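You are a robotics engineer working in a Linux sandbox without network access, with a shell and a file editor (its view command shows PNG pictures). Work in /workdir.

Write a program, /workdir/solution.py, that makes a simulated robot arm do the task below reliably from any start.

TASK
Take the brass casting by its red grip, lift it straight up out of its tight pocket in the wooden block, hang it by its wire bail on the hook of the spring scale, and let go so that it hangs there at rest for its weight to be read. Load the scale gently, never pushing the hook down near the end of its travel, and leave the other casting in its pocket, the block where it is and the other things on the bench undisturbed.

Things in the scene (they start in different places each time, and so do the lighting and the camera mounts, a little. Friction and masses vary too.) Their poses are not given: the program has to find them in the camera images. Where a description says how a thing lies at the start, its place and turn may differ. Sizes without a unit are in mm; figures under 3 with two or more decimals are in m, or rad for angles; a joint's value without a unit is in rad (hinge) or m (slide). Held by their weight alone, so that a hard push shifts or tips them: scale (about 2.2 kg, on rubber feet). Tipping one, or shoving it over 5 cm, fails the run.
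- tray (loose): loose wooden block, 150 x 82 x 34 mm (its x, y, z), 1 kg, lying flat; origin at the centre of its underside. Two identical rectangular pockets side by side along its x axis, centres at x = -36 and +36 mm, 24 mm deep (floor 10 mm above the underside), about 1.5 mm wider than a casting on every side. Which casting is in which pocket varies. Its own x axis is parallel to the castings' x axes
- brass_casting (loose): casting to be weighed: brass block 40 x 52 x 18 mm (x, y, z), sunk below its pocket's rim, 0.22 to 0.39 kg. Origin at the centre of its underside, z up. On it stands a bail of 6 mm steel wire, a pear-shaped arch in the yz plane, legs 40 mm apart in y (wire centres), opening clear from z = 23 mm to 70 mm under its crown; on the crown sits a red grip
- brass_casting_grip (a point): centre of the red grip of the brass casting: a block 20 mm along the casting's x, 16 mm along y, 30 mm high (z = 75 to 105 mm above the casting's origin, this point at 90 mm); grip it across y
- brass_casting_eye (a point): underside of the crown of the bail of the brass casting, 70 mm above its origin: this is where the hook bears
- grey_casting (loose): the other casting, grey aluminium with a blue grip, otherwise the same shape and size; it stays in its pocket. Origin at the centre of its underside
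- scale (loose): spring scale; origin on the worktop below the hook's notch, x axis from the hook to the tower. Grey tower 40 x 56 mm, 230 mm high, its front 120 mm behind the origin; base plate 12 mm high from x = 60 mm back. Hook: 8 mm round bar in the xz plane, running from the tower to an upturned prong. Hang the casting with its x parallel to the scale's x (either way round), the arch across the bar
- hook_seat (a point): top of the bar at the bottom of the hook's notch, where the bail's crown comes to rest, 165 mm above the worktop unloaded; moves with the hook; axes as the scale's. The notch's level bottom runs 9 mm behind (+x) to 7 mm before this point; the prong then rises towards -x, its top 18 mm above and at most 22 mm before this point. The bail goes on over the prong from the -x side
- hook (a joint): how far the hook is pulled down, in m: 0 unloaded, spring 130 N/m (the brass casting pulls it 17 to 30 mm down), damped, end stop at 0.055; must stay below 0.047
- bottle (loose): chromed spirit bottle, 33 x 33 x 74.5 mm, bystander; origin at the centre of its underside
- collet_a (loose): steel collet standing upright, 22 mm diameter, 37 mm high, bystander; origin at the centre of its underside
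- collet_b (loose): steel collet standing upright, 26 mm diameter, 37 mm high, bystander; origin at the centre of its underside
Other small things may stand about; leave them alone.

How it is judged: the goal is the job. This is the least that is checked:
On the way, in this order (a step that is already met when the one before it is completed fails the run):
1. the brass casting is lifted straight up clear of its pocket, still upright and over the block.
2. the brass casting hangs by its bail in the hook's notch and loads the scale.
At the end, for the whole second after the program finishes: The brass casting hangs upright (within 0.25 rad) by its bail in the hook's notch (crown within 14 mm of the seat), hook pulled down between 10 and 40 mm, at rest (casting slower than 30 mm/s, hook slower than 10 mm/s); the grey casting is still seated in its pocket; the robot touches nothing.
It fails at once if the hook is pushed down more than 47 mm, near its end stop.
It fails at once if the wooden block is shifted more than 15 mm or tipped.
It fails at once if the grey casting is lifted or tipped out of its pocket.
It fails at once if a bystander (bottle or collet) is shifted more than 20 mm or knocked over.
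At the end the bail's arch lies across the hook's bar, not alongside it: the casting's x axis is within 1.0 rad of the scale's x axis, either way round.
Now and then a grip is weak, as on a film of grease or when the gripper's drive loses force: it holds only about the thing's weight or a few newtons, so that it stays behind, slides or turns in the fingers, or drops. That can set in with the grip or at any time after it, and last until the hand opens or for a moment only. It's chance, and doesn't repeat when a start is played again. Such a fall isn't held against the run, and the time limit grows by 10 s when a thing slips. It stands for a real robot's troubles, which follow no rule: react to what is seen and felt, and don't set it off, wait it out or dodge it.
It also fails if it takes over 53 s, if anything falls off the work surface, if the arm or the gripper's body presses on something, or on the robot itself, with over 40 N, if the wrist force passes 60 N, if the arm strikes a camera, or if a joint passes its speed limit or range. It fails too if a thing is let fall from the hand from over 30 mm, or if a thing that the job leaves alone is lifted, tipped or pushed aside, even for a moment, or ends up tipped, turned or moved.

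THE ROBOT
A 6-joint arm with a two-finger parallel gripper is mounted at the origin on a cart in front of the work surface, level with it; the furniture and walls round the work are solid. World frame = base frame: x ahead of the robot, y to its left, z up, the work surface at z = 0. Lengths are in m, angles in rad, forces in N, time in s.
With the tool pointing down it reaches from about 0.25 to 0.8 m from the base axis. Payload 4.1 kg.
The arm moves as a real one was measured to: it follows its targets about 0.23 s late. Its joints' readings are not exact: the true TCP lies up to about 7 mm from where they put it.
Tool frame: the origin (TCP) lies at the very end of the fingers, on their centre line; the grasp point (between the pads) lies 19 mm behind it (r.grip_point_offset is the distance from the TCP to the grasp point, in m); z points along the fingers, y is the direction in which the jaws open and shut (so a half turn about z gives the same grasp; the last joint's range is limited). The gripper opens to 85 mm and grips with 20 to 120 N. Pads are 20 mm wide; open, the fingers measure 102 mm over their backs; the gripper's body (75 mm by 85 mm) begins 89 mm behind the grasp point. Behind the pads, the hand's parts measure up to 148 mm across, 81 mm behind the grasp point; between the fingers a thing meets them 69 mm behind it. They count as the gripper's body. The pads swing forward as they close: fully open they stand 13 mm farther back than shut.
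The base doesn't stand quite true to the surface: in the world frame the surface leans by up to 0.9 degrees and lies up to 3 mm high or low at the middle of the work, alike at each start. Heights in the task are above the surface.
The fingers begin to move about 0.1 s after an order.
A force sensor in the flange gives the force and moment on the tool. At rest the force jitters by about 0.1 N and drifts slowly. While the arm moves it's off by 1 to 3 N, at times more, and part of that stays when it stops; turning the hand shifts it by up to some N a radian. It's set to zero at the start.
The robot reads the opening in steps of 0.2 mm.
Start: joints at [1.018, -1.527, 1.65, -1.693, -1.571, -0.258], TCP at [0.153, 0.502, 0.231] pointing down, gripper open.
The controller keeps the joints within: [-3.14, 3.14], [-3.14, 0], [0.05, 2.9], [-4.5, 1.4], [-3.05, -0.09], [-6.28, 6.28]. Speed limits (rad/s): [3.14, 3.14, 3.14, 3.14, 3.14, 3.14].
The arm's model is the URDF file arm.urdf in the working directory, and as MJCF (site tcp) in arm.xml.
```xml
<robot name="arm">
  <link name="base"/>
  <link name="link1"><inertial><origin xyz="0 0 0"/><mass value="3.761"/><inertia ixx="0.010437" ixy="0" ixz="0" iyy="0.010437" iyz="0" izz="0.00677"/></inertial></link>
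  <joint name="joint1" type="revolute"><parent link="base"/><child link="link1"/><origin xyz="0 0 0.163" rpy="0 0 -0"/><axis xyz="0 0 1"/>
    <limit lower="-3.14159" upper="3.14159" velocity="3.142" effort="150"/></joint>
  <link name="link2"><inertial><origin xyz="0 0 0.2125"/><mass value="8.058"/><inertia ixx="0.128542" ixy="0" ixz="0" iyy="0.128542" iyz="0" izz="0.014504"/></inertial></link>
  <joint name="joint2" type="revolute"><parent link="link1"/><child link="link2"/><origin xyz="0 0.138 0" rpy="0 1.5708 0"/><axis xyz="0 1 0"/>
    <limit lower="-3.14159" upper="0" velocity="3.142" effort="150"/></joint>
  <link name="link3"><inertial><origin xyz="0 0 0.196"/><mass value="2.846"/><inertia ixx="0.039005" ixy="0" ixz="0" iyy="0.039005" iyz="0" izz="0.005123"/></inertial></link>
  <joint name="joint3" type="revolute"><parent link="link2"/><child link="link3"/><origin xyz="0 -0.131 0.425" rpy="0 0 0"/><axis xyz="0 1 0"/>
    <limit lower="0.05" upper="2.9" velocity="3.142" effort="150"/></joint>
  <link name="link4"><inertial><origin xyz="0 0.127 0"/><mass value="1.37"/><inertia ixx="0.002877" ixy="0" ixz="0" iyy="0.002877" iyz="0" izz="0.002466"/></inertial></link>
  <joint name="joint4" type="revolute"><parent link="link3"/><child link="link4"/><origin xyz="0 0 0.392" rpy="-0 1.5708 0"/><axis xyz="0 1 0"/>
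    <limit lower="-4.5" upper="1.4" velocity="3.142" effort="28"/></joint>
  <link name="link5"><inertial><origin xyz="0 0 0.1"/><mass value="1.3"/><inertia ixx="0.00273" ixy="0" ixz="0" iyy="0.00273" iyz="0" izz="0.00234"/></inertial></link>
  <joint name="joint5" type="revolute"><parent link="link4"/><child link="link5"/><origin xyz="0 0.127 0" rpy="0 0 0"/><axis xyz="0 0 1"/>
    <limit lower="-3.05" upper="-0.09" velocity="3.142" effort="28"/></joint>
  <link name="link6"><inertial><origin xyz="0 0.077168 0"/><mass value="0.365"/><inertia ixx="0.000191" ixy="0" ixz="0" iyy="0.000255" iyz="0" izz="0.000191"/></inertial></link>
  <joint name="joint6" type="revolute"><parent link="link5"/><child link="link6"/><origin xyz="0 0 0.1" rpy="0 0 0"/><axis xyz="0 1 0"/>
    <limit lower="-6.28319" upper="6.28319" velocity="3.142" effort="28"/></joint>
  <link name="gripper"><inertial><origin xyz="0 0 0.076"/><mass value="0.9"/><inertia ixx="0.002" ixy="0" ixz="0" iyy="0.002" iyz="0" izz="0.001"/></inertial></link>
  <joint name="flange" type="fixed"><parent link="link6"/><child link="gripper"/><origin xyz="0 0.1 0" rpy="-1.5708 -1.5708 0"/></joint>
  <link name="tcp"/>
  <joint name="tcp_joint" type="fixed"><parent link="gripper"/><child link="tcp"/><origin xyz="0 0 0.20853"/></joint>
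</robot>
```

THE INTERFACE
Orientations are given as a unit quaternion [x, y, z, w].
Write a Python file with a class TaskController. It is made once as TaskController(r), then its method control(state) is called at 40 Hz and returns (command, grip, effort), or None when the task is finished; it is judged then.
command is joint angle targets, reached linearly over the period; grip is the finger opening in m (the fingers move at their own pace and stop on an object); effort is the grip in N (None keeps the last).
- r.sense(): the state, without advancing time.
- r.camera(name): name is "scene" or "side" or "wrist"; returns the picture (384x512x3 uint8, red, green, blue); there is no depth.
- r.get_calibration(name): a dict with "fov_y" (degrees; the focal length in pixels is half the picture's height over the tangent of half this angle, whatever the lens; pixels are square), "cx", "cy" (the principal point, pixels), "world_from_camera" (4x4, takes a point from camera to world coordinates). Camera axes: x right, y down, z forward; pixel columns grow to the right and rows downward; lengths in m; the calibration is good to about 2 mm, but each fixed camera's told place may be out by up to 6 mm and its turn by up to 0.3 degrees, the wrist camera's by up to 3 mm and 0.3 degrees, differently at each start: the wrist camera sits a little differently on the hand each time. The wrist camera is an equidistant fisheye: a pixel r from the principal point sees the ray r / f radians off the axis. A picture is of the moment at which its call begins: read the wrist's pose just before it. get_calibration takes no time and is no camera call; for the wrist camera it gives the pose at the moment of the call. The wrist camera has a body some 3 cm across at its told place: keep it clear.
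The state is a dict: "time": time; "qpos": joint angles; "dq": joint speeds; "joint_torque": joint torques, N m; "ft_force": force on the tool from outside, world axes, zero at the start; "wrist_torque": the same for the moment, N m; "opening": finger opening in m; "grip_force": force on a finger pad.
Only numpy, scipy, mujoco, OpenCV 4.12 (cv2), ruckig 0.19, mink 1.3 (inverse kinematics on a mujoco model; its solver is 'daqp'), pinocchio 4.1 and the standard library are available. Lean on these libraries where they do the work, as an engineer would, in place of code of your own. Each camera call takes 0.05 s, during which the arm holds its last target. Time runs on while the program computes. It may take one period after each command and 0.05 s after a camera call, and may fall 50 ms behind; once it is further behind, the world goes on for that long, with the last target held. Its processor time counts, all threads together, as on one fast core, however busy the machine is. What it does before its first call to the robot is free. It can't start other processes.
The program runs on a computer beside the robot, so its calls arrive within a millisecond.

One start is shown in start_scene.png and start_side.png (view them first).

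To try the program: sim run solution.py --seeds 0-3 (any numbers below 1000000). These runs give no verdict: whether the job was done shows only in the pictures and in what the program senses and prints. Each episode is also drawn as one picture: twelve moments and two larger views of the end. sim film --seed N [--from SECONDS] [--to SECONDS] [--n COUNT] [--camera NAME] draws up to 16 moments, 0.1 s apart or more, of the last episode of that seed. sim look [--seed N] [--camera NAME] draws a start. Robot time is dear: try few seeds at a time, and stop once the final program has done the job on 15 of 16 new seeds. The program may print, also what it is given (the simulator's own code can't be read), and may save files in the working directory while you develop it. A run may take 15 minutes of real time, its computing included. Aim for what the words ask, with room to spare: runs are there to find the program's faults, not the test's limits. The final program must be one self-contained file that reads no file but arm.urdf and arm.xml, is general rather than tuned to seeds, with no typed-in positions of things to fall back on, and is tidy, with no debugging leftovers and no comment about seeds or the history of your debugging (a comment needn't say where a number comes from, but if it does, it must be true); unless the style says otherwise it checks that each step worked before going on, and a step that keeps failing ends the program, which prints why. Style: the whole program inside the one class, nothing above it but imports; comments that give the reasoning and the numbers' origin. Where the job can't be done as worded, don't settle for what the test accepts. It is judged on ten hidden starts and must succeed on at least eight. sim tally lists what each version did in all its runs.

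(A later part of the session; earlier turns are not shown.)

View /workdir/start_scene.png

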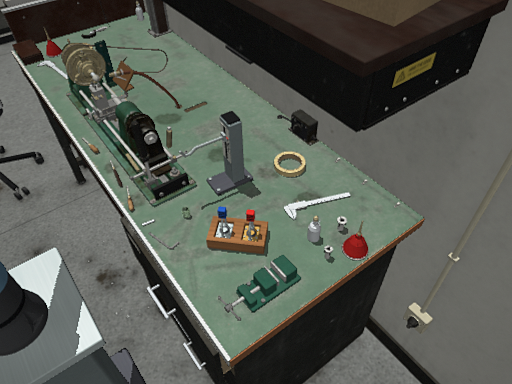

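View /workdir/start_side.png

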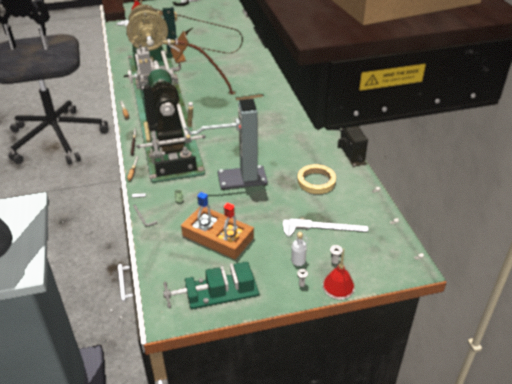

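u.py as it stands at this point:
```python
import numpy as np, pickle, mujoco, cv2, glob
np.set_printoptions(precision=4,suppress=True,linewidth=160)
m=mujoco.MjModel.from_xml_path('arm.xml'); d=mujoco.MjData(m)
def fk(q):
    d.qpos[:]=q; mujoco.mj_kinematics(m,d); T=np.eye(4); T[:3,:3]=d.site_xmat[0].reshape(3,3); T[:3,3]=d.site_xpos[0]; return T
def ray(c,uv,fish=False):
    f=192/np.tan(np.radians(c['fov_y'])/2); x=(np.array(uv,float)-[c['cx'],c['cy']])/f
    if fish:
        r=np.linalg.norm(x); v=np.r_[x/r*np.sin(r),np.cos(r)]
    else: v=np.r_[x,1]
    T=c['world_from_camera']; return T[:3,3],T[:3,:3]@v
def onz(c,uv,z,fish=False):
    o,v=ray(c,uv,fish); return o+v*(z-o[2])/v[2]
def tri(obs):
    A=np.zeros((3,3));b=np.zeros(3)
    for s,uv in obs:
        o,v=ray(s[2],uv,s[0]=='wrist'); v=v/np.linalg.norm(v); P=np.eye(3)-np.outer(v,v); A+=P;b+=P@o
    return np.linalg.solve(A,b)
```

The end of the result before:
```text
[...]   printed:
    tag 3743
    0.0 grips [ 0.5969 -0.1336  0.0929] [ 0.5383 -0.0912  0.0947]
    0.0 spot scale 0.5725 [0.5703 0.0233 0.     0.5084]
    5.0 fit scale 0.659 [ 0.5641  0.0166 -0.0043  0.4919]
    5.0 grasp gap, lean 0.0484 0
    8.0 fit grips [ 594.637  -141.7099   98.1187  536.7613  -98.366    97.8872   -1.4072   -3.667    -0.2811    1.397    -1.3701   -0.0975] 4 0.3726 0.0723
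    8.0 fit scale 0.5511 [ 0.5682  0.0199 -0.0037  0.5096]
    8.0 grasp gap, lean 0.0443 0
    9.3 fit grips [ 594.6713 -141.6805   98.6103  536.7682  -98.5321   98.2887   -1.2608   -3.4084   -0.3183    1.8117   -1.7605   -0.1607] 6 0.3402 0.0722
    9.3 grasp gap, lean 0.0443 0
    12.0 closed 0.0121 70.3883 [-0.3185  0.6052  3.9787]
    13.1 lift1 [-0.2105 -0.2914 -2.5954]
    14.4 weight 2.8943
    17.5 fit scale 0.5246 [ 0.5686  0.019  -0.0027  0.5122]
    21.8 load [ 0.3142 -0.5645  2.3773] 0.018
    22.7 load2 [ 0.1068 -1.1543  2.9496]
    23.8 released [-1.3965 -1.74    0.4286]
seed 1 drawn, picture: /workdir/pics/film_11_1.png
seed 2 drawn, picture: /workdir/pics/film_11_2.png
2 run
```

View /workdir/pics/film_11_1.png

```bash
cd /workdir; cat > sh.py <<'E'
from u import *
import sys
sh,tr=pickle.load(open(f'd/r_{sys.argv[1]}.pkl','rb'))
ims=[]
for s in sh[int(sys.argv[2]):]:
    im=(s['rgb'][100:330,150:320] if s['name']=='wrist' else s['rgb'][60:290,130:300])[...,::-1]
    im=cv2.resize(im,None,fx=1.9,fy=1.9,interpolation=cv2.INTER_CUBIC);cv2.putText(im,f"{s['t']:.1f}",(3,20),0,.7,(0,255,255),2);ims.append(im)
while len(ims)%6: ims.append(ims[0]*0)
cv2.imwrite('m.png',np.vstack([np.hstack(ims[i:i+6]) for i in range(0,len(ims),6)]))
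if len(sys.argv)>3:
  for st,T,g in tr[::2]:
    if float(sys.argv[3])<st['time']<float(sys.argv[4]): print(round(st['time'],2),fk(st['qpos'])[:3,3]*1000,st['ft_force'].round(1),round(g,4),round(st['opening'],4),round(st['grip_force'],1))
E
python sh.py 997 4 10.8 15
```

View /workdir/m.png

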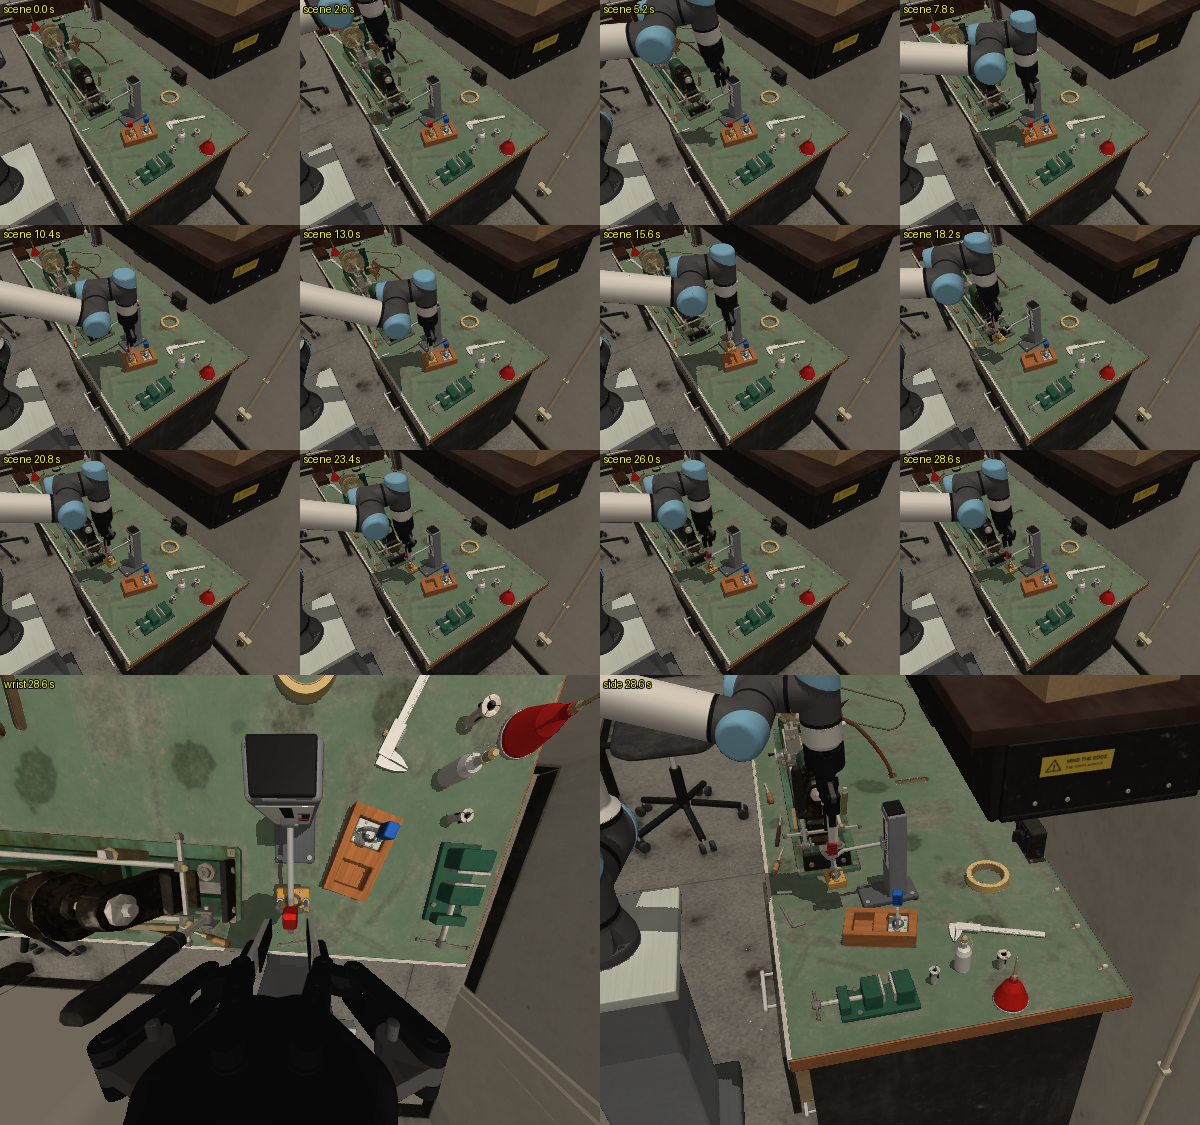

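```text
10.85 [533.796 -80.784  87.375] [-7.6  1.5  0.3] 0.036 0.036 0.0
10.9 [533.7901 -80.749   87.1471] [-7.1  1.2  0.5] 0.036 0.036 0.0
10.95 [533.8043 -80.7726  87.0044] [-7.3  1.4  0.2] 0.036 0.036 0.0
11.0 [533.8089 -80.7678  86.8988] [-7.4  1.   0.1] 0.036 0.036 0.0
11.05 [533.8221 -80.7733  86.8308] [-7.3  1.6  0.1] 0.036 0.036 0.0
11.1 [533.8199 -80.7953  86.8128] [-7.2  1.3  0.3] 0.036 0.036 0.0
11.15 [533.8085 -80.7852  86.7691] [-7.3  1.4 -0.2] 0.036 0.036 0.0
11.2 [533.8323 -80.7805  86.7616] [-7.1  1.3  0.1] 0.036 0.036 0.0
11.25 [533.8327 -80.7642  86.739 ] [-7.3  1.4  0.2] 0.0345 0.036 0.0
11.3 [533.8173 -80.789   86.7346] [-7.4  1.4 -0.1] 0.0316 0.036 0.0
11.35 [533.819  -80.7612  86.7263] [-7.   1.2 -0.2] 0.0286 0.0349 0.0
11.4 [533.8189 -80.7708  86.7179] [-7.2  1.3  0.3] 0.0257 0.0319 0.0
11.45 [533.8138 -80.7955  86.7275] [-7.1  1.3  0.1] 0.0227 0.029 0.0
11.5 [533.8119 -80.7759  86.7096] [-7.2  1.3  0. ] 0.0198 0.026 0.0
11.55 [533.8238 -80.7837  86.7111] [-7.   1.4  0.2] 0.0168 0.023 0.0
11.6 [533.8162 -80.7885  86.7128] [-7.2  1.4  0.2] 0.0139 0.0201 0.0
11.65 [533.8172 -80.7849  86.7212] [-7.1  1.3 -0. ] 0.0109 0.0171 0.0
11.7 [533.9035 -80.8685  86.8724] [-9.2  1.1  3.6] 0.008 0.0146 25.7
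11.75 [533.9994 -80.82    87.0656] [-9.3  2.7  5.8] 0.008 0.0125 65.5
11.8 [533.9811 -80.8203  87.0961] [-9.2  2.3  5.8] 0.008 0.0123 69.8
11.85 [533.9699 -80.8127  87.0846] [-9.   2.3  5.9] 0.008 0.0123 69.8
11.9 [533.9772 -80.7846  87.0887] [-9.1  2.6  5.8] 0.008 0.0123 69.8
11.95 [533.9877 -80.8215  87.1018] [-9.3  2.3  5.8] 0.008 0.0123 69.8
12.0 [533.983  -80.8167  87.0943] [-8.9  2.   5.5] 0.008 0.0123 69.8
12.05 [533.9992 -80.8224  87.1062] [-9.3  2.3  5.8] 0.008 0.0123 69.8
12.1 [533.9731 -80.7909  87.0908] [-9.1  2.5  5.6] 0.008 0.0123 69.8
12.15 [533.9947 -80.8137  87.1009] [-9.2  2.5  5.5] 0.008 0.0123 69.8
12.2 [533.9718 -80.7999  87.0846] [-9.   2.6  5.3] 0.008 0.0123 69.8
12.3 [533.9773 -80.8131  87.0857] [-9.1  2.8  5.9] 0.008 0.0123 69.8
12.35 [533.9802 -80.8172  87.1045] [-8.9  2.2  5.7] 0.008 0.0123 69.8
12.4 [533.962  -80.8106  87.1056] [-8.8  2.   4.7] 0.008 0.0123 69.7
12.45 [533.886  -80.7837  87.1569] [-7.9  1.4  1.2] 0.008 0.0123 69.3
12.5 [533.7319 -80.7713  87.3141] [-7.4  1.4 -3.9] 0.008 0.0123 68.7
12.55 [533.5599 -80.6771  87.7607] [-7.5  1.3 -3.8] 0.008 0.0123 68.7
12.6 [533.5395 -80.6765  88.7512] [-7.9  1.6 -3.5] 0.008 0.0123 68.7
12.65 [533.5336 -80.6768  90.0787] [-7.9  1.9 -3.2] 0.008 0.0123 68.7
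12.7 [533.565  -80.6792  91.6108] [-8.2  1.6 -3.1] 0.008 0.0123 68.7
12.75 [533.5942 -80.7229  93.1865] [-8.7  1.1 -3.4] 0.008 0.0123 68.7
12.8 [533.6279 -80.6938  94.6142] [-8.1  1.4 -3.7] 0.008 0.0123 68.7
12.85 [533.6356 -80.7091  95.765 ] [-7.5  1.7 -3.6] 0.008 0.0123 68.7
12.9 [533.6311 -80.702   96.6026] [-7.2  1.7 -3.9] 0.008 0.0123 68.7
12.95 [533.622  -80.6898  97.1707] [-7.9  1.6 -3.4] 0.008 0.0123 68.7
13.0 [533.5969 -80.6791  97.5812] [-7.5  0.7 -3.8] 0.008 0.0123 68.7
13.05 [533.6014 -80.7015  97.8578] [-7.9  1.1 -3.6] 0.008 0.0123 68.7
13.1 [533.5941 -80.7039  98.0394] [-7.6  1.  -3.9] 0.008 0.0123 68.7
13.15 [533.6025 -80.6923  98.1712] [-7.9  0.9 -3.8] 0.008 0.0123 68.7
13.2 [533.6052 -80.7071  98.2563] [-8.   0.8 -3.7] 0.008 0.0123 68.7
13.25 [533.6003 -80.697   98.3035] [-7.8  1.1 -3.7] 0.008 0.0123 68.7
13.3 [533.5822 -80.6689  98.3202] [-8.   1.4 -3.6] 0.008 0.0123 68.7
13.35 [533.5846 -80.6875  98.3484] [-7.6  1.4 -3.7] 0.008 0.0123 68.7
13.45 [533.5883 -80.6839  98.3711] [-7.6  0.8 -3.8] 0.008 0.0123 68.7
13.5 [533.5935 -80.6913  98.3787] [-7.9  1.1 -3.7] 0.008 0.0123 68.7
13.55 [533.589  -80.6934  98.4003] [-7.6  1.1 -3.9] 0.008 0.0123 68.7
13.6 [533.5526 -80.6727  98.4698] [-7.7  1.1 -3.8] 0.008 0.0123 68.7
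13.65 [533.5428 -80.6726  98.8152] [-7.4  1.2 -4.2] 0.008 0.0123 68.7
13.7 [533.5218 -80.6541  99.5618] [-7.9  1.3 -4.8] 0.008 0.0123 68.7
13.75 [533.4966 -80.6626 100.8956] [-7.5  1.5 -4.4] 0.008 0.0123 68.7
13.8 [533.5102 -80.6492 102.8868] [-7.2  1.1 -4.9] 0.008 0.0123 68.7
13.85 [533.5304 -80.6782 105.4416] [-7.7  2.  -5.1] 0.008 0.0123 68.7
13.9 [533.579  -80.6771 108.4355] [-8.1  1.7 -4.6] 0.008 0.0123 68.7
13.95 [533.6167 -80.7148 111.6991] [-8.3  1.5 -4.2] 0.008 0.0123 68.7
14.0 [533.68   -80.7404 114.9229] [-7.5  1.1 -3.7] 0.008 0.0123 68.7
14.05 [533.7118 -80.7238 117.8913] [-7.5  1.1 -3.1] 0.008 0.0123 68.7
14.1 [533.7342 -80.7441 120.3578] [-8.2  1.6 -3.4] 0.008 0.0123 68.7
14.15 [533.7306 -80.7442 122.2306] [-7.4  1.3 -3.5] 0.008 0.0123 68.7
14.2 [533.7051 -80.7374 123.6052] [-7.3  1.7 -3.5] 0.008 0.0123 68.7
14.25 [533.6858 -80.71   124.5173] [-7.6  1.4 -3.2] 0.008 0.0123 68.7
14.3 [533.6574 -80.7088 125.164 ] [-7.9  1.4 -3.9] 0.008 0.0123 68.7
14.35 [533.65   -80.7072 125.5888] [-7.9  1.2 -3.7] 0.008 0.0123 68.7
14.4 [533.6321 -80.7036 125.8465] [-8.2  1.4 -3.9] 0.008 0.0123 68.7
14.45 [533.5973 -80.6889 126.0068] [-8.7  1.3 -4. ] 0.008 0.0123 68.7
14.5 [533.6202 -80.6862 126.1663] [-8.4  1.7 -4.5] 0.008 0.0123 68.7
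14.55 [533.6318 -80.6995 126.2557] [-8.3  1.4 -4.3] 0.008 0.0123 68.7
14.6 [533.6014 -80.7151 126.2843] [-8.1  1.5 -4.3] 0.008 0.0123 68.7
14.65 [533.5868 -80.6761 126.3216] [-8.1  1.1 -4.1] 0.008 0.0123 68.7
14.7 [533.6228 -80.7146 126.3554] [-7.7  1.6 -4.2] 0.008 0.0123 68.7
14.75 [533.5919 -80.6798 126.3598] [-8.   1.2 -4.2] 0.008 0.0123 68.7
14.85 [533.6078 -80.6961 126.3538] [-8.4  1.5 -4. ] 0.008 0.0123 68.7
14.9 [533.6009 -80.7013 126.3745] [-8.1  1.7 -4.3] 0.008 0.0123 68.7
14.95 [533.5817 -80.6674 126.4114] [-8.1  1.4 -4.3] 0.008 0.0123 68.7
```

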